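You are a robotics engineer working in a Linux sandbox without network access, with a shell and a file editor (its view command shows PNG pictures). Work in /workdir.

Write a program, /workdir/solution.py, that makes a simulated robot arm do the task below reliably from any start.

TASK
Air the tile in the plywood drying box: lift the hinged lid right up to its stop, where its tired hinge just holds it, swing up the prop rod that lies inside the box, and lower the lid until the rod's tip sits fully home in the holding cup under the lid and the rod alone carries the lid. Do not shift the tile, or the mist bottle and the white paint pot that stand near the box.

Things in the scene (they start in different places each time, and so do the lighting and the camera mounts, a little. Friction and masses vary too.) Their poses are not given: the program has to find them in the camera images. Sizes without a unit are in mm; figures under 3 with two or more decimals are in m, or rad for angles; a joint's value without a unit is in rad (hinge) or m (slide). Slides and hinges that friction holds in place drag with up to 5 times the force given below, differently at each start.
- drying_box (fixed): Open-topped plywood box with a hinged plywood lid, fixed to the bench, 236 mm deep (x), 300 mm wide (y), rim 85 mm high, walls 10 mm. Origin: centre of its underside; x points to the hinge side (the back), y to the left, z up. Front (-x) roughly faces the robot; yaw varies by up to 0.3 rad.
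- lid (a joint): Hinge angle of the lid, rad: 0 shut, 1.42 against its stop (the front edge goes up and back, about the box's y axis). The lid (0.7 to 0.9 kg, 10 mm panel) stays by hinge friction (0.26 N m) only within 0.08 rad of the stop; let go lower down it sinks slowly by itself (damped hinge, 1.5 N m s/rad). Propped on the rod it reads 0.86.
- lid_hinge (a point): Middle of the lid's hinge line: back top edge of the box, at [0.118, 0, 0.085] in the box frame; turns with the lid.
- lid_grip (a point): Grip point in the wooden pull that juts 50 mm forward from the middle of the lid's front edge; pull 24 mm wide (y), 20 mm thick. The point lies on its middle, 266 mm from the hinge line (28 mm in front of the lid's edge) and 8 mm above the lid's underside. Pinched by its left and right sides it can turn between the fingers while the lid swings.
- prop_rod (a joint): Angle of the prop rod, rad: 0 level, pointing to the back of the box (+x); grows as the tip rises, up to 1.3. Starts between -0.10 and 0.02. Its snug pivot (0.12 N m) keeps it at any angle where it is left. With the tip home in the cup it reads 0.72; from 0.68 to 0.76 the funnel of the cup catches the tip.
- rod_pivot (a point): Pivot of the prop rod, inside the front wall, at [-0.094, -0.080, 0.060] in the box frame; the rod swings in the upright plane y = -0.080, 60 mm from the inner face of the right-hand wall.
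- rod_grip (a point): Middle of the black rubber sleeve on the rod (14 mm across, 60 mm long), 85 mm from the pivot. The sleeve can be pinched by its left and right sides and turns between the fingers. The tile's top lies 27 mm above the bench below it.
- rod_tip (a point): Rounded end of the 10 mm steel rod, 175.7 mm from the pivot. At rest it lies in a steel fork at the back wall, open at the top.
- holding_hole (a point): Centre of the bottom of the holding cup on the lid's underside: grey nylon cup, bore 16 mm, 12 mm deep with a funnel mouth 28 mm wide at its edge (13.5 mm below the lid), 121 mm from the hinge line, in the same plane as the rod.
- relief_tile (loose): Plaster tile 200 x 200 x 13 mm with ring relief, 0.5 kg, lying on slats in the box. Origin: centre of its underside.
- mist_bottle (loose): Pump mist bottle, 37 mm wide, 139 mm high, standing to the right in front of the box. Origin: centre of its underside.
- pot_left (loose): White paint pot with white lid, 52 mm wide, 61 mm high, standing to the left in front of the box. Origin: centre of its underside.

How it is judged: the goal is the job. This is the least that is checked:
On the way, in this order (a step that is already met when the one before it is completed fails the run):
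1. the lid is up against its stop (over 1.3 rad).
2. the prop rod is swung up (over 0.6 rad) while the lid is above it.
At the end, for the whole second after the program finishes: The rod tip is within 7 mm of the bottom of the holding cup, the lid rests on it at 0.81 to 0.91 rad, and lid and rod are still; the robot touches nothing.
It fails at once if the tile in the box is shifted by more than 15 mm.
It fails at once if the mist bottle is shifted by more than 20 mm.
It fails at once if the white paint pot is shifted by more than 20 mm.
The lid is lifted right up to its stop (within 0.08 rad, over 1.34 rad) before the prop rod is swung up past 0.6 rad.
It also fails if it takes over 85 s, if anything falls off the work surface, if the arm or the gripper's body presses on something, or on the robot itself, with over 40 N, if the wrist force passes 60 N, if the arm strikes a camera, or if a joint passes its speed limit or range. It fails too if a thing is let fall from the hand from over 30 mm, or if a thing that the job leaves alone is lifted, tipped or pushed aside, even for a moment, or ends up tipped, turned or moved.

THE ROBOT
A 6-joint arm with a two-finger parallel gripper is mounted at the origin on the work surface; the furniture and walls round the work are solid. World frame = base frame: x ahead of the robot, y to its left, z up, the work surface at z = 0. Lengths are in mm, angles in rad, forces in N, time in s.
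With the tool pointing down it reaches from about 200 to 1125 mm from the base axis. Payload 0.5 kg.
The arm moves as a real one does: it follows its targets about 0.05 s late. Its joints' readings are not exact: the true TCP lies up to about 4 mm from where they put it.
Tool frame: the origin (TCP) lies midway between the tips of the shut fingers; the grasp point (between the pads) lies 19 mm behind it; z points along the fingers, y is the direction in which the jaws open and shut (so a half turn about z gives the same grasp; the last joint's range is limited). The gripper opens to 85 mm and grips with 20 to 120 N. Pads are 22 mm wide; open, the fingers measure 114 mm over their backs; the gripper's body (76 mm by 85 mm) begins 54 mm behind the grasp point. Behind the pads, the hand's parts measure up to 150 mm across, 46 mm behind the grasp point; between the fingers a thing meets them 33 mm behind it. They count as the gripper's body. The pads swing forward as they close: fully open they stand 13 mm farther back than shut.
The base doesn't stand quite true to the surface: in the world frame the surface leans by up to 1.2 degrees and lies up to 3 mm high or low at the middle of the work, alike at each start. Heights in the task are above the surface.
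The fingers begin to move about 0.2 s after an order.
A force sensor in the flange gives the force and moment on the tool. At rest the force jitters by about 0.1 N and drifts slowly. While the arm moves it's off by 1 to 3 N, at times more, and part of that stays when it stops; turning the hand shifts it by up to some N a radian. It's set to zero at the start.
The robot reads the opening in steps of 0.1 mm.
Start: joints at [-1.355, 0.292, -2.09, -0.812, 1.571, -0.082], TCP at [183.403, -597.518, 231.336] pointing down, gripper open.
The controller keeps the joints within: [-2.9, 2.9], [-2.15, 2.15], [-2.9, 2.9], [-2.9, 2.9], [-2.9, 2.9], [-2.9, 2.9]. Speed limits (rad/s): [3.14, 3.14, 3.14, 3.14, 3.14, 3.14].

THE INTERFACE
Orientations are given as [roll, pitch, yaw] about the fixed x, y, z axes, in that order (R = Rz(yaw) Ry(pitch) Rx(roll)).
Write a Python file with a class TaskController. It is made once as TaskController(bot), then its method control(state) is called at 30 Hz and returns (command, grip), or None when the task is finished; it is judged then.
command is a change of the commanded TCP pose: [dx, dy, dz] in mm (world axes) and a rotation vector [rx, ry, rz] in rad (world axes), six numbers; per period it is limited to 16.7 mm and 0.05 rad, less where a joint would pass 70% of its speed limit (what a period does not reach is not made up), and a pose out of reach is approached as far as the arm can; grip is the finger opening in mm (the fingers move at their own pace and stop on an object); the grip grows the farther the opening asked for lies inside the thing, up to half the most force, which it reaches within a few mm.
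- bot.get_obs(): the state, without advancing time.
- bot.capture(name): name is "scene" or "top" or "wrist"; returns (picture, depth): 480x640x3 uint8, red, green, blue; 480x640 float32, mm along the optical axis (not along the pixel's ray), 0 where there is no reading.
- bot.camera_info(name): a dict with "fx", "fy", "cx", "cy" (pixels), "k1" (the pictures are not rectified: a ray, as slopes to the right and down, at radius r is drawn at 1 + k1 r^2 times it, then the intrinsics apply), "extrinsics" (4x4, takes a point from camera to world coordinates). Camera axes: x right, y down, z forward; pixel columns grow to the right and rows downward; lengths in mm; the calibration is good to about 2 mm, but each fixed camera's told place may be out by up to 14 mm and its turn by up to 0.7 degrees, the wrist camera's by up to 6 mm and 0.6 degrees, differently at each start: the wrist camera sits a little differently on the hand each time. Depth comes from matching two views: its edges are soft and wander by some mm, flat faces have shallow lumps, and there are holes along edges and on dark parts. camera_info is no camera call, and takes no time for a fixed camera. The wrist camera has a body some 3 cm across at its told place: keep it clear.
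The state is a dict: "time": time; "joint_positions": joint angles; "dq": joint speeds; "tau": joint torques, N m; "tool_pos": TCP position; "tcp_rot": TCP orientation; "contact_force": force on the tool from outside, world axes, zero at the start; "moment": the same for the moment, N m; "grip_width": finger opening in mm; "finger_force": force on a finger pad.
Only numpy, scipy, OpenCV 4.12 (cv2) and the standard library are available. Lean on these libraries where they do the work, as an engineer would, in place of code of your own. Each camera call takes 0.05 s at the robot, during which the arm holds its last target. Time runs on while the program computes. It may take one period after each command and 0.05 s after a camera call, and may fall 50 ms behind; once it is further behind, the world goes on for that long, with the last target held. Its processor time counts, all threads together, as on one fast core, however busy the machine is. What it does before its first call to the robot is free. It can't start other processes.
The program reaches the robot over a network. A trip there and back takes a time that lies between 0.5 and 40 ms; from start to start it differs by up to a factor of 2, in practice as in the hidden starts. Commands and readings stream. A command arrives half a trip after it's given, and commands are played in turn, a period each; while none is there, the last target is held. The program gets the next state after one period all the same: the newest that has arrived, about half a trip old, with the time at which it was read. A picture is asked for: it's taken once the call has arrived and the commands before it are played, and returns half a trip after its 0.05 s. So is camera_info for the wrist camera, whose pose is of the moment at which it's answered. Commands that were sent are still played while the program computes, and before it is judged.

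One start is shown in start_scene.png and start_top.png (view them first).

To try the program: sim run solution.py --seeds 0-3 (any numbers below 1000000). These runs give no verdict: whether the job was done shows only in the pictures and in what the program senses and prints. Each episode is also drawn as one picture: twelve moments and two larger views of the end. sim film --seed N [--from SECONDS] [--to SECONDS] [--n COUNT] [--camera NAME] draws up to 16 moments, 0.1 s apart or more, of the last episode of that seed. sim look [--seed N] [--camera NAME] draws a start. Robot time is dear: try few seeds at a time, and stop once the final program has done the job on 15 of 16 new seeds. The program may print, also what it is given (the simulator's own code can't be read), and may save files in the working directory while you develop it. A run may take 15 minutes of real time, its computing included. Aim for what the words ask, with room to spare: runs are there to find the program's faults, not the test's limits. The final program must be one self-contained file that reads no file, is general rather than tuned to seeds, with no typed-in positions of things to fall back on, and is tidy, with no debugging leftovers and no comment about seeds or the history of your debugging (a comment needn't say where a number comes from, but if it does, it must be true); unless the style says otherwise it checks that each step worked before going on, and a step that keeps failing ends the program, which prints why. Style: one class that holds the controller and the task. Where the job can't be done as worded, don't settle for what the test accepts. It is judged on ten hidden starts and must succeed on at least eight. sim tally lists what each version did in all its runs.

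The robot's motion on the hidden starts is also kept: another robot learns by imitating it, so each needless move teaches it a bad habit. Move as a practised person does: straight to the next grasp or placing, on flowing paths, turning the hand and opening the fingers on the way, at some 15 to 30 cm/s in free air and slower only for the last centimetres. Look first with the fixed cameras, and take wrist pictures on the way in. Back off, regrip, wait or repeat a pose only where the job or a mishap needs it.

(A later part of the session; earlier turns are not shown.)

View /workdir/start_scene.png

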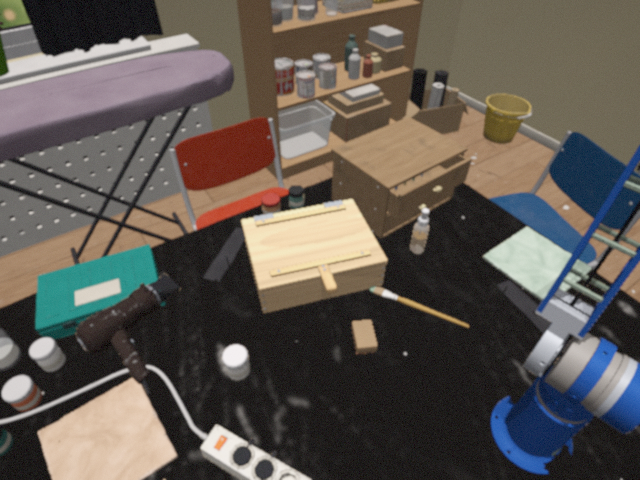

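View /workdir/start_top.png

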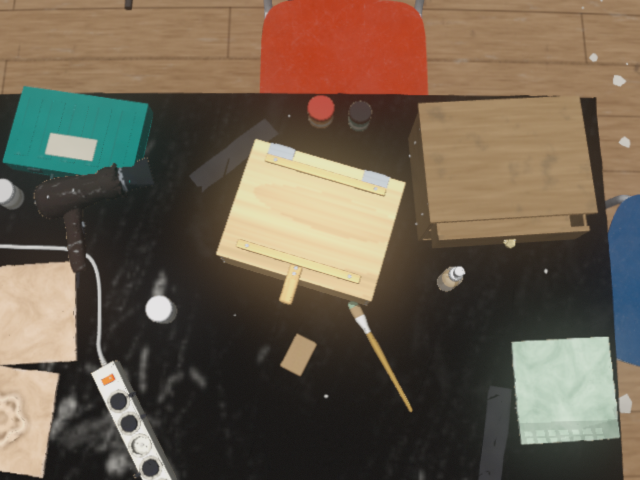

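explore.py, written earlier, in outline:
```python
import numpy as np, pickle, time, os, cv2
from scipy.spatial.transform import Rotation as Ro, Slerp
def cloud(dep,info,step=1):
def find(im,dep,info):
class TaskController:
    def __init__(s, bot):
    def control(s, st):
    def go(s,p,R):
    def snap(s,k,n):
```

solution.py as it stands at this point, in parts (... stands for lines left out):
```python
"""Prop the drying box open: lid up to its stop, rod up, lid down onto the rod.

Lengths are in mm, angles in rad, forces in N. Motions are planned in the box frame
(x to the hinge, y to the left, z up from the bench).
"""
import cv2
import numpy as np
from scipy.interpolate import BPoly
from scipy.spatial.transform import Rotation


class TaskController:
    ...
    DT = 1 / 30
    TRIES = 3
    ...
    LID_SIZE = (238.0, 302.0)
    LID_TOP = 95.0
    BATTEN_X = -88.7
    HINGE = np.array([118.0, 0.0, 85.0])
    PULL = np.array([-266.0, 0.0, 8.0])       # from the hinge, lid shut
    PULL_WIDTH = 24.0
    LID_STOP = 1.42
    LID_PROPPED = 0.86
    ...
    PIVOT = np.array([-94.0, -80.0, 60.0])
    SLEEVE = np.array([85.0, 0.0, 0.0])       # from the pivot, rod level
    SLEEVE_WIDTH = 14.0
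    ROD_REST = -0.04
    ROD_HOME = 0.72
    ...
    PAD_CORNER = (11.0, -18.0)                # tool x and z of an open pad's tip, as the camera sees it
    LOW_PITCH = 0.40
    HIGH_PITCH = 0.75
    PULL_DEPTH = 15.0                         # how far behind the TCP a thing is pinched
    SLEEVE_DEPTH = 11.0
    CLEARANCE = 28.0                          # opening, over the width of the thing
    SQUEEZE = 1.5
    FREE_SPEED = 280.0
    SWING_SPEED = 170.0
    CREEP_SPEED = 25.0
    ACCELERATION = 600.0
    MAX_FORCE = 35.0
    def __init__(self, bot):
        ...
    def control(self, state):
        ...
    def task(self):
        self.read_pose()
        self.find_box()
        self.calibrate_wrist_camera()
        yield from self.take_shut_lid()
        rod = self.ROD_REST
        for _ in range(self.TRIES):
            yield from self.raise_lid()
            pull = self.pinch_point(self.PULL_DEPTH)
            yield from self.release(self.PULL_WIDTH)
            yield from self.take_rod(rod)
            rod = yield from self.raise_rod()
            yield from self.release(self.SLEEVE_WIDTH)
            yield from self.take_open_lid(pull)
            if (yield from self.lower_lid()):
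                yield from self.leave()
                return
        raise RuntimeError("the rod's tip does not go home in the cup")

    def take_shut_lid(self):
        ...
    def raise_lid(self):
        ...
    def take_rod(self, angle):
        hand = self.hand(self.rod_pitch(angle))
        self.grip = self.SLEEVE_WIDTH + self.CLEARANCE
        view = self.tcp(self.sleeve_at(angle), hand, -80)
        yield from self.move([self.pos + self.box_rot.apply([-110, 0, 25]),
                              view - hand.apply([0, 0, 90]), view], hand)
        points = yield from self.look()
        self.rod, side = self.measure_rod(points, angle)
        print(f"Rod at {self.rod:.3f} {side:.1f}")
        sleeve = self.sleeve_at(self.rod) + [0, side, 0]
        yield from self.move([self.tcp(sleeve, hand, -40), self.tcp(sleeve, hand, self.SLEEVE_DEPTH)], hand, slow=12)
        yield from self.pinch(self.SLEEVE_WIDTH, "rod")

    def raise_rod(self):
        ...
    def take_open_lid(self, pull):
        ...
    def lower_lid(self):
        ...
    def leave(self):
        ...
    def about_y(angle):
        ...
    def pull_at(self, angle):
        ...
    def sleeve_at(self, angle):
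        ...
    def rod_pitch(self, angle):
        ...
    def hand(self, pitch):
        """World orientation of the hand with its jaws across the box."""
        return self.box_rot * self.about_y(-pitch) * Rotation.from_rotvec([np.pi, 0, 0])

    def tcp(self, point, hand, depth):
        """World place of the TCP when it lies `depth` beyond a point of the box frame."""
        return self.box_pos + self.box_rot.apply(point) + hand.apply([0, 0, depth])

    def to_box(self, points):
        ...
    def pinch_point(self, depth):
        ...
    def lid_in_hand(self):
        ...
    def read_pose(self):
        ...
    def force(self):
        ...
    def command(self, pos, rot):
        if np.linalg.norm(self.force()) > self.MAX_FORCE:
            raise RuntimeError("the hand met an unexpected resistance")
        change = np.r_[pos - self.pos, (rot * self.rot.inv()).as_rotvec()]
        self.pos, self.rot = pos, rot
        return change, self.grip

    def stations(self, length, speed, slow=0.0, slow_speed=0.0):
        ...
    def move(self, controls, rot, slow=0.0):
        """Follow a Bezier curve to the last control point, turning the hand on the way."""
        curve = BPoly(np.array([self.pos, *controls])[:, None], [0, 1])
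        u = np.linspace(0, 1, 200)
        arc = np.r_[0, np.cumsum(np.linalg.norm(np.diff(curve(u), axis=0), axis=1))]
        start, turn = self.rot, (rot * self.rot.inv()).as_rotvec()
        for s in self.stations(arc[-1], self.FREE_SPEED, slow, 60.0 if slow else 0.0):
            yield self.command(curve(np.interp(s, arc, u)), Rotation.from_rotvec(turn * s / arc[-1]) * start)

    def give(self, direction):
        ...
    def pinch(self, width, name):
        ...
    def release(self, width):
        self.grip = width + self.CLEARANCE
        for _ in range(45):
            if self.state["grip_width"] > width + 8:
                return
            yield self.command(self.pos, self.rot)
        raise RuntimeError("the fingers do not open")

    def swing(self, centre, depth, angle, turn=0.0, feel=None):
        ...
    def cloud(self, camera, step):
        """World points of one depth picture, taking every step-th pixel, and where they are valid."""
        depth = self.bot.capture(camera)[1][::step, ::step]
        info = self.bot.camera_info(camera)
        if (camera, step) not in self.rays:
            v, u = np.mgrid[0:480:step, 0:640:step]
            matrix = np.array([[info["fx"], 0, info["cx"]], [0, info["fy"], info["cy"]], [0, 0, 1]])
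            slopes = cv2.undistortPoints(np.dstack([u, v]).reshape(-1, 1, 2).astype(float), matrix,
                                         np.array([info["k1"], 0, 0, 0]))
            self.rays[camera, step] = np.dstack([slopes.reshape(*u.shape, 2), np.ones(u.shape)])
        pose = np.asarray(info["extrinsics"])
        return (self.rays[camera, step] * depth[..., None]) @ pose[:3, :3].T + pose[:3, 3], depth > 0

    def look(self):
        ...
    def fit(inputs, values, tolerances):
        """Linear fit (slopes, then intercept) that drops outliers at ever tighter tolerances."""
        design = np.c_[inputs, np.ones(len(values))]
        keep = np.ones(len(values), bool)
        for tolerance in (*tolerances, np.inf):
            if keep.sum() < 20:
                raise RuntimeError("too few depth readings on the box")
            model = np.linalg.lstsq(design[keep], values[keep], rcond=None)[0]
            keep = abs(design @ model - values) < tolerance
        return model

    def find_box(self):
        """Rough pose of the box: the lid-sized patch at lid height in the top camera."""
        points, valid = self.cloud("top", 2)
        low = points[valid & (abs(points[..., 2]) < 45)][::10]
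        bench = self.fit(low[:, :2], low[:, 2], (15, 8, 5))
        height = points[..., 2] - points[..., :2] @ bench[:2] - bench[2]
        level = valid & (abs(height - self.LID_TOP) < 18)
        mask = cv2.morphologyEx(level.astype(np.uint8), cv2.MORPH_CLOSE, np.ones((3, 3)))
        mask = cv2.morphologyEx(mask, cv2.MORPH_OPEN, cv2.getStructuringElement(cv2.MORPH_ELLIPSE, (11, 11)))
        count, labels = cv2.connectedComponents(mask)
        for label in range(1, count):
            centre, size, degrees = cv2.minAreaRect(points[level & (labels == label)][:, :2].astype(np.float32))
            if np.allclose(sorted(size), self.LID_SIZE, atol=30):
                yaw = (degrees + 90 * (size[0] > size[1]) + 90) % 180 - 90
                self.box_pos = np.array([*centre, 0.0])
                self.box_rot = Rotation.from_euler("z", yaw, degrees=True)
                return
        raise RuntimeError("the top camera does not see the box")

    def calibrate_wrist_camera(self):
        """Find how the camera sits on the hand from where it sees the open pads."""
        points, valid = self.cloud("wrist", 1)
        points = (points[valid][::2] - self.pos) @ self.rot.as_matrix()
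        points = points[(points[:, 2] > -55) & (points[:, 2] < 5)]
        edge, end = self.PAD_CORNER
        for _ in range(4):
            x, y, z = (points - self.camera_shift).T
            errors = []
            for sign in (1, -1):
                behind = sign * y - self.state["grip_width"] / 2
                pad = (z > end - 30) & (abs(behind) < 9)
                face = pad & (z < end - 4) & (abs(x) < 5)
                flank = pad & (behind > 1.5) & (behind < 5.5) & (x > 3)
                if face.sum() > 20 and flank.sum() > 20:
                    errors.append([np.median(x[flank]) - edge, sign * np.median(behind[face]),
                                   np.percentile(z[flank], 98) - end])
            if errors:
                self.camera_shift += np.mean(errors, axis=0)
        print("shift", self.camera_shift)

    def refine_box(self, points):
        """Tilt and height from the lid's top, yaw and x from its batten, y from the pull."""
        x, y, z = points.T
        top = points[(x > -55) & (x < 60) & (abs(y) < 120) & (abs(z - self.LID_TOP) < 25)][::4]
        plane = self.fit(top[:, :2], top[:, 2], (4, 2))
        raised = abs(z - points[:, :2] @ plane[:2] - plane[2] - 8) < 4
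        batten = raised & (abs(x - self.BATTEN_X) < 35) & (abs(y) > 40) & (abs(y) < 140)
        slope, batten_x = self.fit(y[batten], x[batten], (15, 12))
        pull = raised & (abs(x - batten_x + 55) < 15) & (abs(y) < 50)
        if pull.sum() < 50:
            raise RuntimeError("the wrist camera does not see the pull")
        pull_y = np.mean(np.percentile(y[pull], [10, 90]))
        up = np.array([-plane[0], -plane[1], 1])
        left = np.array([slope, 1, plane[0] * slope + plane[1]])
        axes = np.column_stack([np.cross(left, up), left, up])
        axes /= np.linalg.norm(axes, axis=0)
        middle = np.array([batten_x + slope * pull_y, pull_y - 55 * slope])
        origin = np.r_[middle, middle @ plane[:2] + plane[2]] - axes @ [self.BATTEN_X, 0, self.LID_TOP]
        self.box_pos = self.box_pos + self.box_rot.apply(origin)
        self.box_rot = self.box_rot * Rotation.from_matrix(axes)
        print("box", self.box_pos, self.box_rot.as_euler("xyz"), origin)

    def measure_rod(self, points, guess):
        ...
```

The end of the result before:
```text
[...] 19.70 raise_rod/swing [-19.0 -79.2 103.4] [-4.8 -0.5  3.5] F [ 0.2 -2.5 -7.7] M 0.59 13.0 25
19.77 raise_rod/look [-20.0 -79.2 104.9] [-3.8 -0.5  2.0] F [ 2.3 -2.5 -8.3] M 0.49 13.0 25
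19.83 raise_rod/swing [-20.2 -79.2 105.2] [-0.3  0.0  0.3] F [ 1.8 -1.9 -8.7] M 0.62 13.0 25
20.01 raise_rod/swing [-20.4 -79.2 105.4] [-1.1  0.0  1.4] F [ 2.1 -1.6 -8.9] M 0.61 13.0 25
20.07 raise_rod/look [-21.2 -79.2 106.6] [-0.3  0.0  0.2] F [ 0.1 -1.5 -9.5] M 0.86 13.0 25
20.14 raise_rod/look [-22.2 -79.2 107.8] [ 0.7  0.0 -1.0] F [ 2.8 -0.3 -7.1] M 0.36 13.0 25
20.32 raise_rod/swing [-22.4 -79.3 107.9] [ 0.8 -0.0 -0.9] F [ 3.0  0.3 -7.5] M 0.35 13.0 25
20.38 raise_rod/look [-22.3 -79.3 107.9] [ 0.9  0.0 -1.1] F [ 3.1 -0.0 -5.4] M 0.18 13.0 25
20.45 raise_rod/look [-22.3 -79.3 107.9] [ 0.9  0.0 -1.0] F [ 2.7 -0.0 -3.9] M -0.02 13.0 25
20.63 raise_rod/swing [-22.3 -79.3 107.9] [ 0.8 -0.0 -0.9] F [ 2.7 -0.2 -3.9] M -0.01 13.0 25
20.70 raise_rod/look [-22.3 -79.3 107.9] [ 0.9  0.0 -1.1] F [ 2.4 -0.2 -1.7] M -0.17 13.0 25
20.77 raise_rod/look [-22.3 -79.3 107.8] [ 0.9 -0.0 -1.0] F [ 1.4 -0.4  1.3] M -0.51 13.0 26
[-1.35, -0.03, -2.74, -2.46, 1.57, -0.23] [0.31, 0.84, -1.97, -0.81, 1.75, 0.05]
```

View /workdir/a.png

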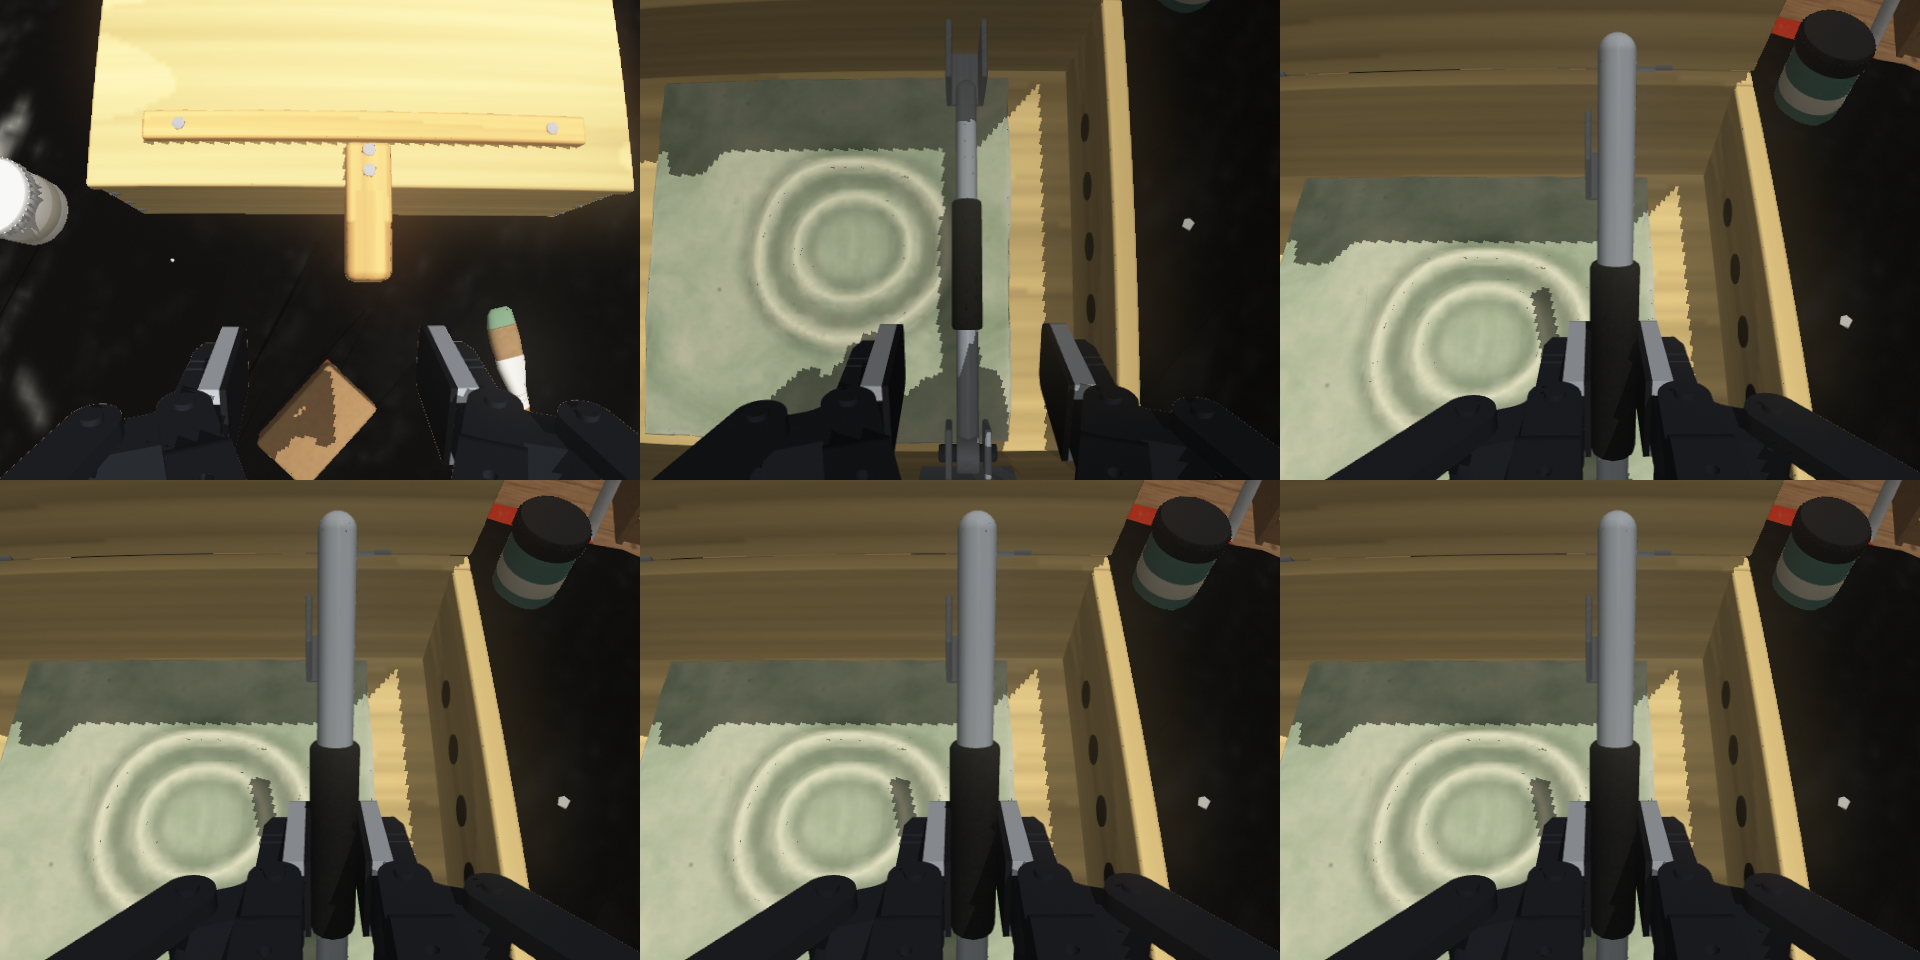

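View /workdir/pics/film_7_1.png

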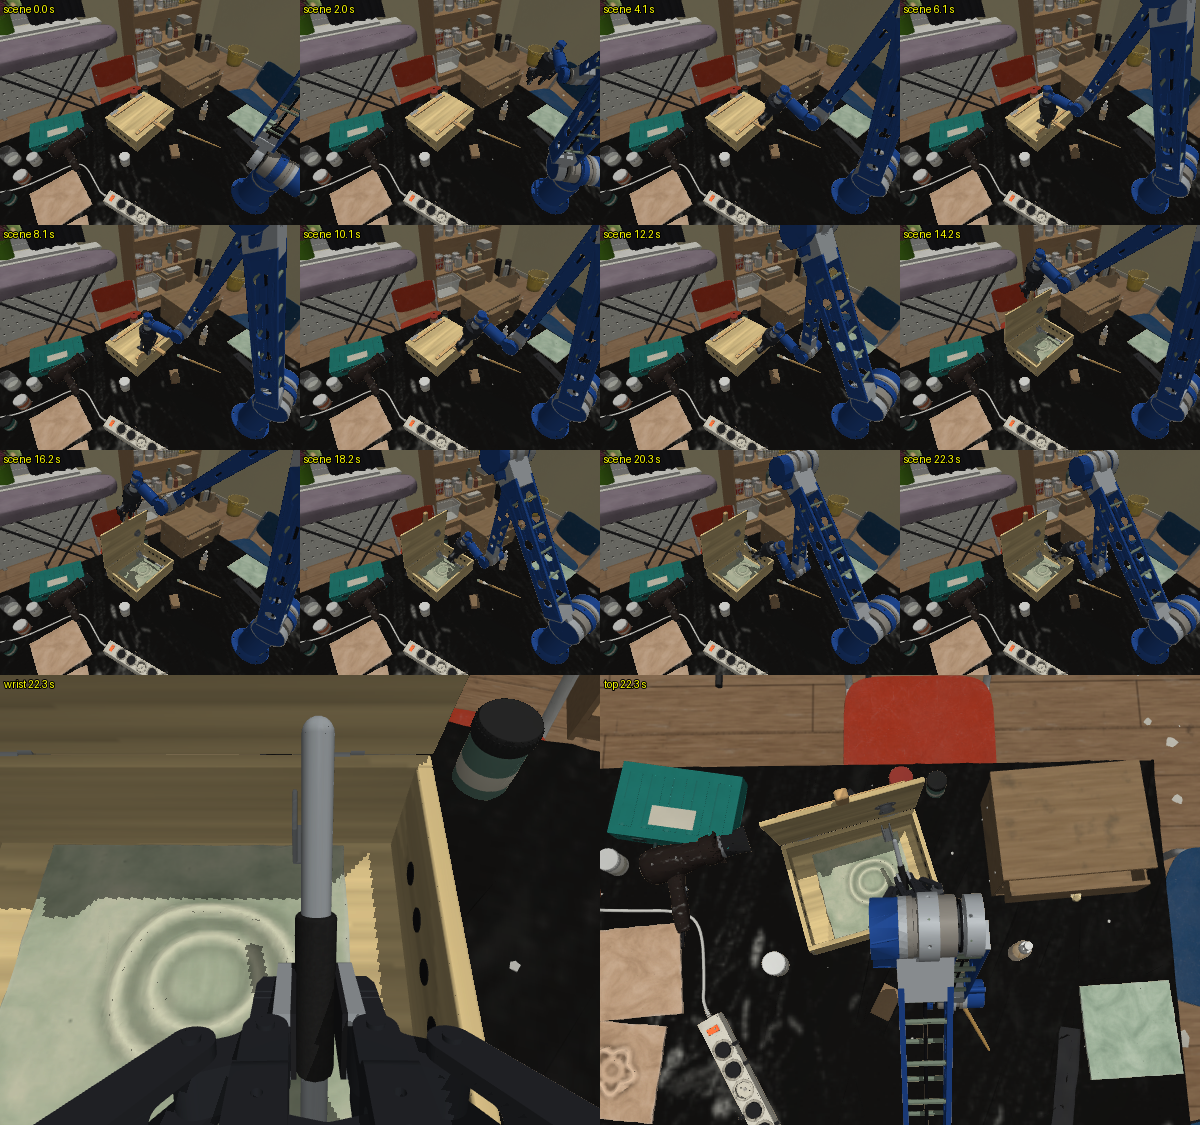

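```bash
cd /workdir; sim film --seed 1 --from 11.8 --to 16 --n 12 --camera wrist; cat > side.py <<'E'
import pickle,sys,numpy as np,cv2
from scipy.spatial.transform import Rotation as Ro
from explore import cloud
d=pickle.load(open(sys.argv[1],'rb'));bp,br=d['box'];B=br.as_matrix()
S=4;img=np.zeros((300*S,360*S,3),np.uint8)
def px(x,z): return int((x+180)*S),int((290-z)*S)
cols=[(255,255,255),(0,255,0),(0,128,255),(255,128,0),(255,0,255),(0,255,255),(128,128,255)]
for p,c in zip([p for p in d['pics'][2:] if p['name']=='wrist'],cols):
    P,ok=cloud(p['dep'],p['info']);Q=(P[ok]-Ro.from_euler('xyz',p['st']['tcp_rot']).apply(d['shift'])-bp)@B
    for q in Q[(abs(Q[:,1]+79.5)<1.5)|(abs(Q[:,1]+20)<.5)|(abs(Q[:,1]+145)<.5)]:
        u,v=px(q[0],q[2])
        if 0<=u<360*S and 0<=v<300*S: img[v,u]=c
def ln(a,b): cv2.line(img,px(*a),px(*b),(0,0,255),1)
ln((108,0),(108,85));ln((-108,0),(-108,85));ln((-118,85),(118,85));ln((-100,27),(100,27));ln((-120,95),(118,95))
for a in(1.42,.86): ln((118,85),(118-238*np.cos(a),85+238*np.sin(a)))
for a in(0,.72): ln((-94-5*np.sin(a),60+5*np.cos(a)),(-94+175.7*np.cos(a)-5*np.sin(a),60+175.7*np.sin(a)+5*np.cos(a)))
cv2.imwrite('b.png',img)
E
python3 side.py data/a_594_181.pkl; ls pics
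```

View /workdir/b.png

```text
picture: /workdir/pics/part_0_1.png
film_6_1.png
film_6_2.png
film_7_1.png
look_1.png
part_0_1.png
```

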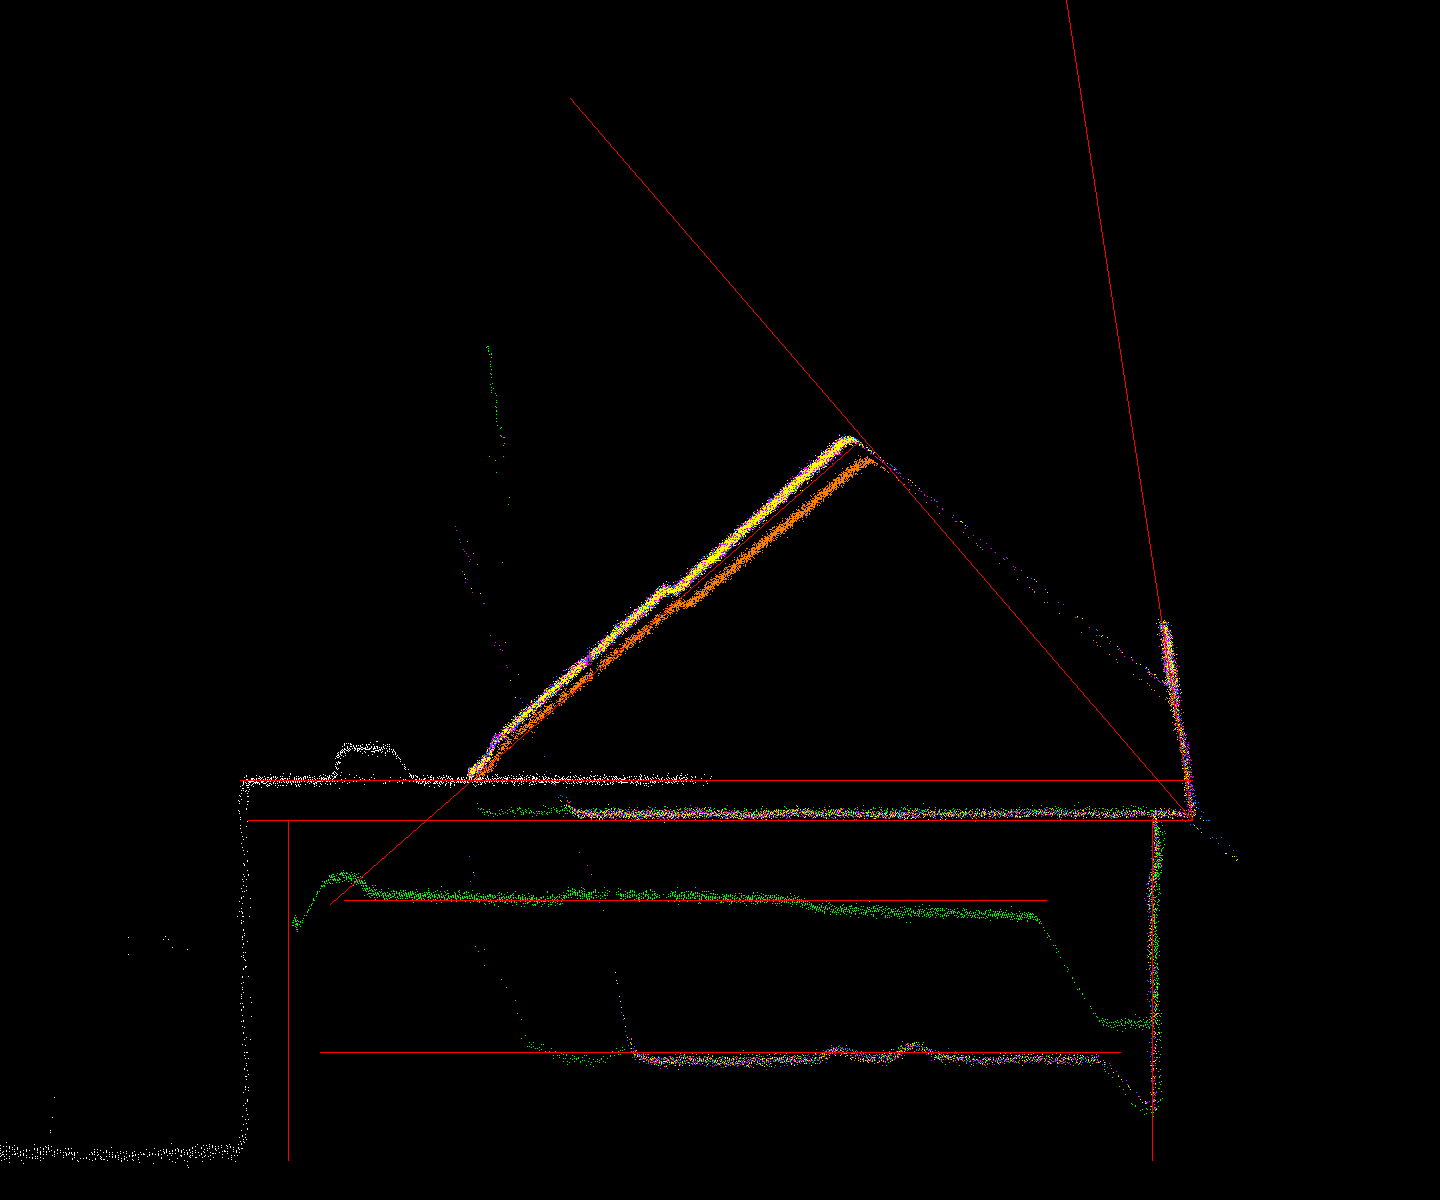

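View /workdir/pics/part_0_1.png

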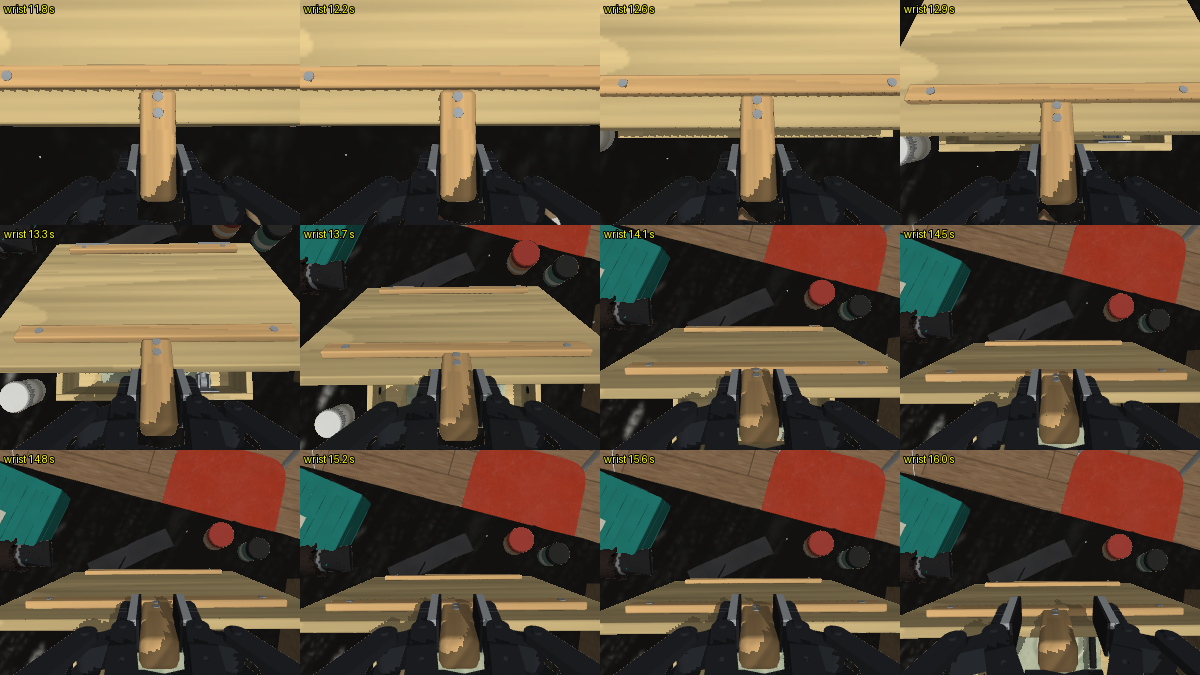

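```bash
cd /workdir; cat > solution.py <<'E'
"""Prop the drying box open: lid up to its stop, rod up, lid down onto the rod.

Lengths are in mm, angles in rad, forces in N. Motions are planned in the box frame
(x to the hinge, y to the left, z up from the bench). Swings are angles about its y axis:
positive raises the lid and lowers the rod.
"""
import cv2
import numpy as np
from scipy.interpolate import BPoly
from scipy.spatial.transform import Rotation


class TaskController:
    """Each step is a generator of (command, grip) pairs; a step that gives up raises RuntimeError."""

    DT = 1 / 30
    TRIES = 3

    # The box and its lid
    RIM_Z = 85.0
    RIGHT_RIM_Y = -145.0
    BACK_WALL_X = 108.0                       # inner face
    LID_SIZE = (238.0, 302.0)
    LID_TOP = 94.0
    BATTEN_X = -88.7                          # the strip across the lid, behind the pull
    BATTEN_HEIGHT = 8.0                       # the pull's top is level with it
    HINGE = np.array([118.0, 0.0, 85.0])
    PULL = np.array([-268.0, 0.0, 8.0])       # where it is pinched, from the hinge, lid shut
    PULL_WIDTH = 24.0
    LID_STOP = 1.42
    LID_HELD = 1.34                           # the hinge holds the lid above this angle
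    LID_PROPPED = 0.86

    # The rod
    PIVOT = np.array([-94.0, -80.0, 60.0])
    SLEEVE = np.array([85.0, 0.0, 0.0])       # from the pivot, rod level
    SLEEVE_WIDTH = 14.0
    ROD_RADIUS = 5.0
    ROD_REST = -0.04
    ROD_HOME = 0.72
    ROD_TOLERANCE = 0.02                      # half of what the cup's funnel catches

    # The hand. Its pitch is the fingers' lean from straight down towards the hinge.
    PAD_CORNER = (11.0, -20.0)                # tool x and z of an open pad's end in the depth picture
    LOW_PITCH = 0.40                          # looking at the lid, and taking the rod at rest
    HIGH_PITCH = 0.75                         # with the rod up, and lowering the lid
    LIFT_PITCH = (0.60, 0.0)                  # lid shut, lid up: turning along limits creep in the pads
    PULL_DEPTH = 16.0                         # how far behind the TCP a thing is pinched
    SLEEVE_DEPTH = 11.0
    PULL_OPENING = 58.0
    SLEEVE_OPENING = 42.0

    FREE_SPEED = 280.0                        # mm/s
    SWING_SPEED = 170.0
    ACCELERATION = 600.0                      # mm/s^2
    MAX_FORCE = 40.0

    def __init__(self, bot):
        self.bot = bot
        self.state = None
        self.pos = self.rot = None            # commanded TCP pose
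        self.grip = 85.0
        self.tare = np.zeros(3)
        self.camera_shift = np.zeros(3)       # error in the wrist camera's told place, tool frame
        self.box_pos = self.box_rot = None
        self.rod = self.ROD_REST              # latest estimate of the rod's angle
        self.rays = {}
        self.steps = self.task()

    def control(self, state):
        self.state = state
        try:
            return next(self.steps, None)
        except RuntimeError as reason:
            print(f"Stopped: {reason}.")
            return None

    # ------------------------------------------------------------------ the task

    def task(self):
        self.pos = np.array(self.state["tool_pos"], float)
        self.rot = Rotation.from_euler("xyz", self.state["tcp_rot"])
        self.find_box()
        self.calibrate_wrist_camera()
        yield from self.take_shut_lid()
        for _ in range(self.TRIES):
            yield from self.raise_lid()
            yield from self.take_rod()
            yield from self.raise_rod()
            yield from self.take_open_lid()
            if (yield from self.lower_lid()):
                yield from self.leave()
                return
        raise RuntimeError("the rod's tip does not go home in the cup")

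    def take_shut_lid(self):
        self.grip = self.PULL_OPENING
        hand = self.hand(self.LOW_PITCH)
        view = self.tcp(self.pull_at(0), hand, -110)
        bow = (self.pos + view) / 2 * [1.5, 1.5, 1.3]     # outwards, or the elbow would fold to its limit
        yield from self.move([bow, view], hand)
        for _ in range(self.TRIES):
            self.refine_box((yield from self.look()))
            hand = self.hand(self.LIFT_PITCH[0])
            goal = self.tcp(self.pull_at(0), hand, self.PULL_DEPTH)
            yield from self.move([goal - hand.apply([0, 0, 50]), goal], hand, gently=True)
            if (yield from self.pinch(self.PULL_WIDTH, squeeze=3.0)):
                return
            yield from self.release(self.PULL_OPENING)
            yield from self.move([view], self.hand(self.LOW_PITCH))
        raise RuntimeError("the fingers keep missing the pull of the shut lid")

    def raise_lid(self):
        """Swing the lid up until the stop is felt, and let go."""
        felt = yield from self.swing_lid(self.LID_STOP, self.LIFT_PITCH[1], zones=[(3, 18)], push=7.0)
        angle = self.lid_in_hand()
        print(f"Lid up at {angle:.3f} {felt}")
        if not felt or angle < self.LID_STOP - 0.05:
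            raise RuntimeError(f"the lid's stop was not felt where it belongs (lid at {angle:.2f} rad)")
        yield from self.release(self.PULL_OPENING)

    def take_rod(self):
        self.grip = self.SLEEVE_OPENING
        hand = self.hand(self.rod_pitch(self.rod))
        view = self.tcp(self.sleeve_at(self.rod), hand, -80)
        off_the_pull = self.pos + self.box_rot.apply([-130, 0, 25])
        yield from self.move([off_the_pull, view - hand.apply([0, 0, 90]), view], hand)
        for _ in range(self.TRIES):
            sleeve = self.measure_rod((yield from self.look()))
            goal = self.tcp(sleeve, hand, self.SLEEVE_DEPTH)
            yield from self.move([goal], hand, gently=True)
            if (yield from self.pinch(self.SLEEVE_WIDTH, squeeze=1.5)):
                return
            yield from self.release(self.SLEEVE_OPENING)
            yield from self.move([view], hand)
        raise RuntimeError("the fingers keep missing the rod")

    def raise_rod(self):
        """Swing the rod to the cup's angle, see that it is there and the lid still up, and let go."""
        for _ in range(self.TRIES):
            angle = self.rod - self.ROD_HOME
            turn = (self.HIGH_PITCH - self.pitch()) / angle if abs(angle) > 0.2 else -1.0
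            yield from self.swing(self.PIVOT, self.SLEEVE_DEPTH, self.rod_angles(angle), turn)
            self.rod = self.ROD_HOME
            points = yield from self.look()
            self.measure_rod(points)
            if self.measure_lid(points) < self.LID_HELD:
                raise RuntimeError("the lid has not stayed at its stop")
            if abs(self.rod - self.ROD_HOME) < self.ROD_TOLERANCE:
                yield from self.release(self.SLEEVE_OPENING)
                return
        raise RuntimeError(f"the rod does not come to the cup's angle (it is at {self.rod:.2f} rad)")

    def take_open_lid(self):
        self.grip = self.PULL_OPENING
        hand = self.hand(self.HIGH_PITCH)
        goal = self.tcp(self.pull_at(self.LID_STOP), hand, self.PULL_DEPTH)
        front = goal + self.box_rot.apply([-70, 0, 25])
        off_the_rod = self.pos - hand.apply([0, 0, 110])
        yield from self.move([off_the_rod, goal + self.box_rot.apply([-130, 0, 0]), front, goal], hand, gently=True)
        for _ in range(self.TRIES):
            if (yield from self.pinch(self.PULL_WIDTH, squeeze=1.5)):
                return
            yield from self.release(self.PULL_OPENING)
            yield from self.move([front], hand)
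            angle = self.measure_lid((yield from self.look()))
            yield from self.move([self.tcp(self.pull_at(angle), hand, self.PULL_DEPTH)], hand, gently=True)
        raise RuntimeError("the fingers keep missing the pull of the open lid")

    def lower_lid(self):
        """Lower the lid until the rod bears it; tell whether that was at the bottom of the cup."""
        felt = yield from self.swing_lid(self.LID_PROPPED, self.pitch(), zones=[(28, 45), (6, 18)], push=9.0)
        if not felt:
            raise RuntimeError("the lid came down without meeting the rod")
        print(f"Lid down at {self.lid_in_hand():.3f}")
        return self.lid_in_hand() < self.LID_PROPPED + 0.045

    def leave(self):
        yield from self.release(self.PULL_OPENING)
        yield from self.move([self.pos + self.rot.apply([15, 0, -70])], self.rot)
        angle = self.measure_lid((yield from self.look()))
        if abs(angle - self.LID_PROPPED) > 0.04:
            raise RuntimeError(f"the lid does not rest at the propped angle (it is at {angle:.2f} rad)")
        print(f"Done: the rod was set to {self.rod:.3f} rad and carries the lid at {angle:.3f} rad.")

    # ------------------------------------------------------------------ geometry

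    @staticmethod
    def about_y(angle):
        return Rotation.from_rotvec([0, angle, 0])

    def pull_at(self, angle):
        return self.HINGE + self.about_y(angle).apply(self.PULL)

    def sleeve_at(self, angle):
        return self.PIVOT + self.about_y(-angle).apply(self.SLEEVE)

    def rod_pitch(self, angle):
        return np.interp(angle, [0, self.ROD_HOME], [self.LOW_PITCH, self.HIGH_PITCH])

    def hand(self, pitch):
        """World orientation of the hand with its jaws across the box."""
        return self.box_rot * self.about_y(-pitch) * Rotation.from_rotvec([np.pi, 0, 0])

    def pitch(self):
        x, _, z = (self.box_rot.inv() * self.rot).apply([0, 0, 1])
        return np.arctan2(x, -z)

    def tcp(self, point, hand, depth):
        """World place of the TCP when it lies `depth` beyond a point of the box frame."""
        return self.box_pos + self.box_rot.apply(point) + hand.apply([0, 0, depth])

    def to_box(self, points):
        return (points - self.box_pos) @ self.box_rot.as_matrix()

    def pinched(self, depth):
        """The point `depth` behind the TCP, by the arm's readings, in the box frame."""
        rot = Rotation.from_euler("xyz", self.state["tcp_rot"])
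        return self.to_box(self.state["tool_pos"] - rot.apply([0, 0, depth]))

    def lid_in_hand(self):
        x, _, z = self.pinched(self.PULL_DEPTH) - self.HINGE
        return np.arctan2(z, -x) - np.arctan2(self.PULL[2], -self.PULL[0])

    def rod_in_hand(self):
        x, _, z = self.pinched(self.SLEEVE_DEPTH) - self.PIVOT
        return np.arctan2(z, x)

    # ------------------------------------------------------------------ motion

    def force(self):
        return self.state["contact_force"] - self.tare

    def give(self):
        """One period's yielding to the force on the hand, in world axes."""
        force = self.force()
        return 0.8 * self.DT * (force - np.clip(force, -3, 3))

    def command(self, pos, rot):
        if np.linalg.norm(self.force()) > self.MAX_FORCE:
            raise RuntimeError("the hand met an unexpected resistance")
        change = np.r_[pos - self.pos, (rot * self.rot.inv()).as_rotvec()]
        self.pos, self.rot = pos, rot
        return change, self.grip

    def stations(self, length, speed, zones=()):
        """Distance along a path after each period. A zone is (its length before the end, its speed)."""
        s = np.linspace(0, length, 500)
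        middle = (s[1:] + s[:-1]) / 2
        limit = np.minimum(speed, np.sqrt(2 * self.ACCELERATION * middle))
        for extent, slow in [*zones, (0, 0)]:
            braking = np.maximum(length - extent - middle, 0)
            limit = np.minimum(limit, np.sqrt(slow ** 2 + 2 * self.ACCELERATION * braking))
        times = np.r_[0, np.cumsum(np.diff(s) / limit)]
        return np.interp(np.arange(self.DT, times[-1] + self.DT, self.DT), times, s)

    def move(self, controls, rot, gently=False):
        """Follow a Bezier curve to the last control point, turning the hand on the way."""
        curve = BPoly(np.array([self.pos, *controls])[:, None], [0, 1])
        u = np.linspace(0, 1, 200)
        arc = np.r_[0, np.cumsum(np.linalg.norm(np.diff(curve(u), axis=0), axis=1))]
        start, turn = self.rot, (rot * self.rot.inv()).as_rotvec()
        for s in self.stations(arc[-1], self.FREE_SPEED, [(12, 60)] if gently else []):
            yield self.command(curve(np.interp(s, arc, u)), Rotation.from_rotvec(turn * s / arc[-1]) * start)

    def pinch(self, width, squeeze):
        """Close on a thing and tell whether it is held. The arm's sag is made up while the fingers close."""
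        self.grip = width - squeeze
        goal, forces, openings = self.pos, [], []
        for tick in range(60):
            openings.append(self.state["grip_width"])
            step = np.zeros(3)
            if openings[-1] > width + 14:
                forces.append(self.state["contact_force"])
                self.tare = np.mean(forces[-4:], axis=0)
                if tick >= 3:
                    step = 0.15 * np.clip(goal - self.state["tool_pos"], -6, 6)
            elif tick > 10 and np.ptp(openings[-3:]) < 0.25:
                break
            yield self.command(self.pos + step, self.rot)
        print(f"pinch {self.state['grip_width']:.1f} {self.state['finger_force']:.1f} {self.force()} {self.box_rot.inv().apply(self.state['tool_pos'] - goal)}")
        return abs(self.state["grip_width"] - width) < 3 and self.state["finger_force"] > 5

    def release(self, opening):
        """Open the fingers, easing the load off them meanwhile, until they are clear."""
        self.grip, clear = opening, self.state["grip_width"] + 6
        for _ in range(45):
            if self.state["grip_width"] > clear:
                return
            yield self.command(self.pos + self.give(), self.rot)
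        raise RuntimeError("the fingers do not open")

    def swing(self, centre, depth, angles, turn, until=lambda: False):
        """Carry the pinched point through `angles` about `centre`, yielding to forces off the arc.

        The hand's pitch changes by `turn` per radian. Tells whether `until` ended the swing.
        """
        arm = self.to_box(self.pos - self.rot.apply([0, 0, depth])) - centre
        pitch = self.pitch()
        for angle in angles:
            if self.state["finger_force"] < 2:
                raise RuntimeError("the fingers lost their hold")
            if until():
                return True
            swung = self.about_y(angle)
            give = (self.box_rot * swung).inv().apply(self.give())
            tangent = np.cross([0, 1, 0], arm) / np.hypot(arm[0], arm[2])
            arm = arm + give - (give @ tangent) * tangent
            hand = self.hand(pitch + turn * angle)
            yield self.command(self.tcp(centre + swung.apply(arm), hand, depth), hand)
        return False

    def swing_lid(self, goal, pitch, zones, push):
        """Swing the lid towards `goal` and feel on past it; tell whether it resisted by `push` more."""
        radius, overrun = np.linalg.norm(self.PULL), 25.0
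        angle = goal - self.lid_in_hand()
        sign, drags = np.sign(angle), []

        def resists():
            now = self.lid_in_hand()
            drags.append(-sign * self.force() @ self.box_rot.apply([np.sin(now), 0, np.cos(now)]))
            return sign * (goal - now) < 0.15 and drags[-1] > np.median(drags[-20:]) + push

        zones = [(extent + overrun, speed) for extent, speed in zones]
        angles = sign * self.stations(abs(angle) * radius + overrun, self.SWING_SPEED, zones) / radius
        return (yield from self.swing(self.HINGE, self.PULL_DEPTH, angles, (pitch - self.pitch()) / angle, resists))

    def rod_angles(self, angle):
        """Angles that swing the rod by `angle`. The arm lags under load, so the last bit goes by its readings."""
        goal = self.rod_in_hand() - angle
        radius, sign, swung = np.linalg.norm(self.SLEEVE), np.sign(angle), 0.0
        for s in self.stations(max(abs(angle) - 0.02, 0.005) * radius, self.SWING_SPEED):
            swung = sign * s / radius
            yield swung
        for _ in range(60):
            left = sign * (self.rod_in_hand() - goal)
            if left < 0.007:
                return
            swung += sign * np.clip(0.1 * left, 0.002, 0.004)
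            yield swung

    # ------------------------------------------------------------------ vision

    def cloud(self, camera, step):
        """World points of one depth picture, taking every step-th pixel, and where they are valid."""
        depth = self.bot.capture(camera)[1][::step, ::step]
        info = self.bot.camera_info(camera)
        if (camera, step) not in self.rays:
            v, u = np.mgrid[0:480:step, 0:640:step]
            matrix = np.array([[info["fx"], 0, info["cx"]], [0, info["fy"], info["cy"]], [0, 0, 1]])
            slopes = cv2.undistortPoints(np.dstack([u, v]).reshape(-1, 1, 2).astype(float), matrix,
                                         np.array([info["k1"], 0, 0, 0]))
            self.rays[camera, step] = np.dstack([slopes.reshape(*u.shape, 2), np.ones(u.shape)])
        pose = np.asarray(info["extrinsics"])
        return (self.rays[camera, step] * depth[..., None]) @ pose[:3, :3].T + pose[:3, 3], depth > 0

    def look(self):
        """The wrist camera's points in the box frame, once the arm has caught up with its target."""
        for _ in range(3):
            yield self.command(self.pos, self.rot)
        points, valid = self.cloud("wrist", 2)
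        return self.to_box(points[valid] - self.rot.apply(self.camera_shift))

    @staticmethod
    def fit(inputs, values, tolerances, what):
        """Linear fit (slopes, then intercept) that drops outliers at ever tighter tolerances."""
        design = np.c_[inputs, np.ones(len(values))]
        keep = np.ones(len(values), bool)
        for tolerance in (*tolerances, np.inf):
            if keep.sum() < 20:
                raise RuntimeError(f"the camera does not see the {what}")
            model = np.linalg.lstsq(design[keep], values[keep], rcond=None)[0]
            keep = abs(design @ model - values) < tolerance
        return model

    @staticmethod
    def middle(values, what):
        if len(values) < 20:
            raise RuntimeError(f"the camera does not see the {what}")
        return np.median(values)

    def find_box(self):
        """Rough pose of the box: the lid-sized patch at lid height in the top camera."""
        for _ in range(self.TRIES):
            points, valid = self.cloud("top", 2)
            low = points[valid & (abs(points[..., 2]) < 45)][::10]
            bench = self.fit(low[:, :2], low[:, 2], (15, 8, 5), "bench")
            height = points[..., 2] - points[..., :2] @ bench[:2] - bench[2]
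            level = valid & (abs(height - self.LID_TOP) < 18)
            mask = cv2.morphologyEx(level.astype(np.uint8), cv2.MORPH_CLOSE, np.ones((3, 3)))
            mask = cv2.morphologyEx(mask, cv2.MORPH_OPEN, cv2.getStructuringElement(cv2.MORPH_ELLIPSE, (11, 11)))
            count, labels = cv2.connectedComponents(mask)
            for label in range(1, count):
                patch = points[level & (labels == label)]
                centre, size, degrees = cv2.minAreaRect(patch[:, :2].astype(np.float32))
                if np.allclose(sorted(size), self.LID_SIZE, atol=30):
                    yaw = (degrees + 90 * (size[0] > size[1]) + 90) % 180 - 90
                    self.box_pos = np.array([*centre, 0.0])
                    self.box_rot = Rotation.from_euler("z", yaw, degrees=True)
                    return
        raise RuntimeError("the top camera does not see the box")

    def calibrate_wrist_camera(self):
        """Find how the camera sits on the hand from where it sees the open pads."""
        points, valid = self.cloud("wrist", 1)
        solid = cv2.erode((valid & (points[..., 2] > self.pos[2] - 10)).astype(np.uint8), np.ones((3, 3))) > 0
        points = (points[solid] - self.pos) @ self.rot.as_matrix()
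        edge, end = self.PAD_CORNER
        for _ in range(4):
            x, y, z = (points - self.camera_shift).T
            errors = []
            for sign in (1, -1):
                behind = sign * y - self.state["grip_width"] / 2
                pad = (z > end - 28) & (abs(behind) < 9)
                face = pad & (z < end - 4) & (abs(x) < 5)
                flank = pad & (behind > 1.5) & (behind < 5.5) & (x > 3)
                if face.sum() > 20 and flank.sum() > 20:
                    errors.append([np.median(x[flank]) - edge, sign * np.median(behind[face]),
                                   np.percentile(z[flank], 98) - end])
            if errors:
                self.camera_shift += np.mean(errors, axis=0)
        print("shift", self.camera_shift)

    def refine_box(self, points):
        """Tilt and height from the lid's top, yaw and x from its batten, y from the pull."""
        x, y, z = points.T
        top = points[(x > -50) & (x < 60) & (abs(y) < 115) & (abs(z - self.LID_TOP) < 25)][::4]
        plane = self.fit(top[:, :2], top[:, 2], (4, 2), "lid")
        raised = abs(z - points[:, :2] @ plane[:2] - plane[2] - self.BATTEN_HEIGHT) < 4
        batten = raised & (abs(x - self.BATTEN_X) < 45) & (abs(y) > 45) & (abs(y) < 150)
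        slope, batten_x = self.fit(y[batten], x[batten], (15, 12), "lid's batten")
        ahead = 55.0                          # from the batten to the middle of the pull's free part
        pull_y = self.middle(y[raised & (abs(x - batten_x + ahead) < 15) & (abs(y) < 60)], "pull")
        up = np.array([-plane[0], -plane[1], 1])
        left = np.array([slope, 1, plane[0] * slope + plane[1]])
        axes = np.column_stack([np.cross(left, up), left, up])
        axes /= np.linalg.norm(axes, axis=0)
        centre = np.array([batten_x + slope * pull_y, pull_y - ahead * slope])
        origin = np.r_[centre, centre @ plane[:2] + plane[2]] - axes @ [self.BATTEN_X, 0, self.LID_TOP]
        self.box_pos = self.box_pos + self.box_rot.apply(origin)
        self.box_rot = self.box_rot * Rotation.from_matrix(axes)
        print("box", self.box_pos, self.box_rot.as_euler("xyz"), origin)

    def measure_rod(self, points):
        """Update the rod's angle, taken against the rim and back wall of the same picture; return the sleeve's place."""
        x, y, z = points.T
        rim = (abs(y - self.RIGHT_RIM_Y) < 4) & (abs(z - self.RIM_Z) < 7) & (abs(x) < 70)
        wall = (abs(x - self.BACK_WALL_X) < 8) & (z > 45) & (z < 75) & (y > -60) & (y < 0)
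        offset = np.array([self.middle(x[wall], "back wall") - self.BACK_WALL_X, 0,
                           self.middle(z[rim], "rim") - self.RIM_Z])
        along, side, above = ((points - offset - self.PIVOT) @ self.about_y(-self.rod).as_matrix()).T
        bare = (along > 122) & (along < 158) & (abs(side) < 14) & (abs(above - self.ROD_RADIUS) < 17)
        offset[1] = self.middle(side[bare], "rod")
        crest = bare & (abs(side - offset[1]) < 2)
        self.rod += self.middle(np.arctan2(above[crest] - self.ROD_RADIUS, along[crest]), "rod")
        print(f"Rod at {self.rod:.3f}", offset)
        return self.sleeve_at(self.rod) + offset

    def measure_lid(self, points):
        """The raised lid's angle, from the slope of whichever face is in view."""
        x, y, z = (points - self.HINGE).T
        radius, angle = np.hypot(x, z), np.arctan2(z, -x)
        panel = (radius > 10) & (radius < 190) & (abs(y) < 55) & (angle > 0.6) & (angle < 1.9)
        guess = self.middle(angle[panel], "lid")
        along, _, above = ((points[panel] - self.HINGE) @ self.about_y(guess).as_matrix()).T
        flat = abs(above) < 12
        r = guess + np.arctan(self.fit(-along[flat], above[flat], (5, 2), "lid")[0])
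        print(f"lid {r:.3f}")
        return r
E
cat > mk.sh <<'E'
(cat solution.py; echo; echo "TAG='$1'"; cat devtail.py $2) > dev.py
E
sh mk.sh b; sim run dev.py --seeds 1-2
```

```text
seed 1: ran (21.86 s, 0.11 s of it while the program computed)
  peaks (forces smoothed over 0.04 s; joint_speed as a share of its limit): {'wrist_N': 27.89, 'joint_speed': 0.56}
  printed:
    shift [-2.086 -3.474  1.344]
    box [594.37  182.44    0.375] [0.015 0.008 0.265] [  1.584 -20.054   0.375]
    pinch 23.0 62.0 [-5.504  1.224  4.585] [ 0.069 -0.231  0.795]
    Lid up at 1.449 True
    Rod at -0.036 [0.032 0.461 0.577]
    pinch 13.0 25.7 [-2.578 -0.903  2.217] [ 0.657 -0.077  1.294]
    Rod at 0.726 [0.232 0.486 0.451]
    lid 1.414
    pinch 23.4 45.2 [-6.946 -1.273  4.159] [ 0.167  0.528 -0.046]
    Lid down at 0.839
    lid 0.853
    Done: the rod was set to 0.726 rad and carries the lid at 0.853 rad.
    /workdir/data/b_594_182.pkl end 20.4
seed 2: ran (21.64 s)
  peaks (forces smoothed over 0.04 s; joint_speed as a share of its limit): {'wrist_N': 22.58, 'joint_speed': 0.57}
  printed:
    shift [-3.863  1.055  2.018]
    box [581.88  114.082   1.321] [ 0.007  0.006 -0.262] [ -6.947 -12.61    1.321]
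    pinch 23.0 62.6 [-2.678  8.858  2.074] [0.425 1.062 1.317]
    Lid up at 1.458 True
    Rod at -0.068 [-0.543  3.078 -1.552]
    pinch 13.0 25.9 [-1.958  5.454  1.66 ] [0.802 0.634 1.259]
    Rod at 0.721 [ 0.358  3.092 -1.541]
    lid 1.426
    pinch 23.4 42.5 [-2.25  12.178  0.545] [0.139 3.419 1.285]
    Lid down at 0.836
    lid 0.852
    Done: the rod was set to 0.721 rad and carries the lid at 0.852 rad.
    /workdir/data/b_581_114.pkl end 20.2
seed 1 drawn, picture: /workdir/pics/film_9_1.png
seed 2 drawn, picture: /workdir/pics/film_9_2.png
2 run
```

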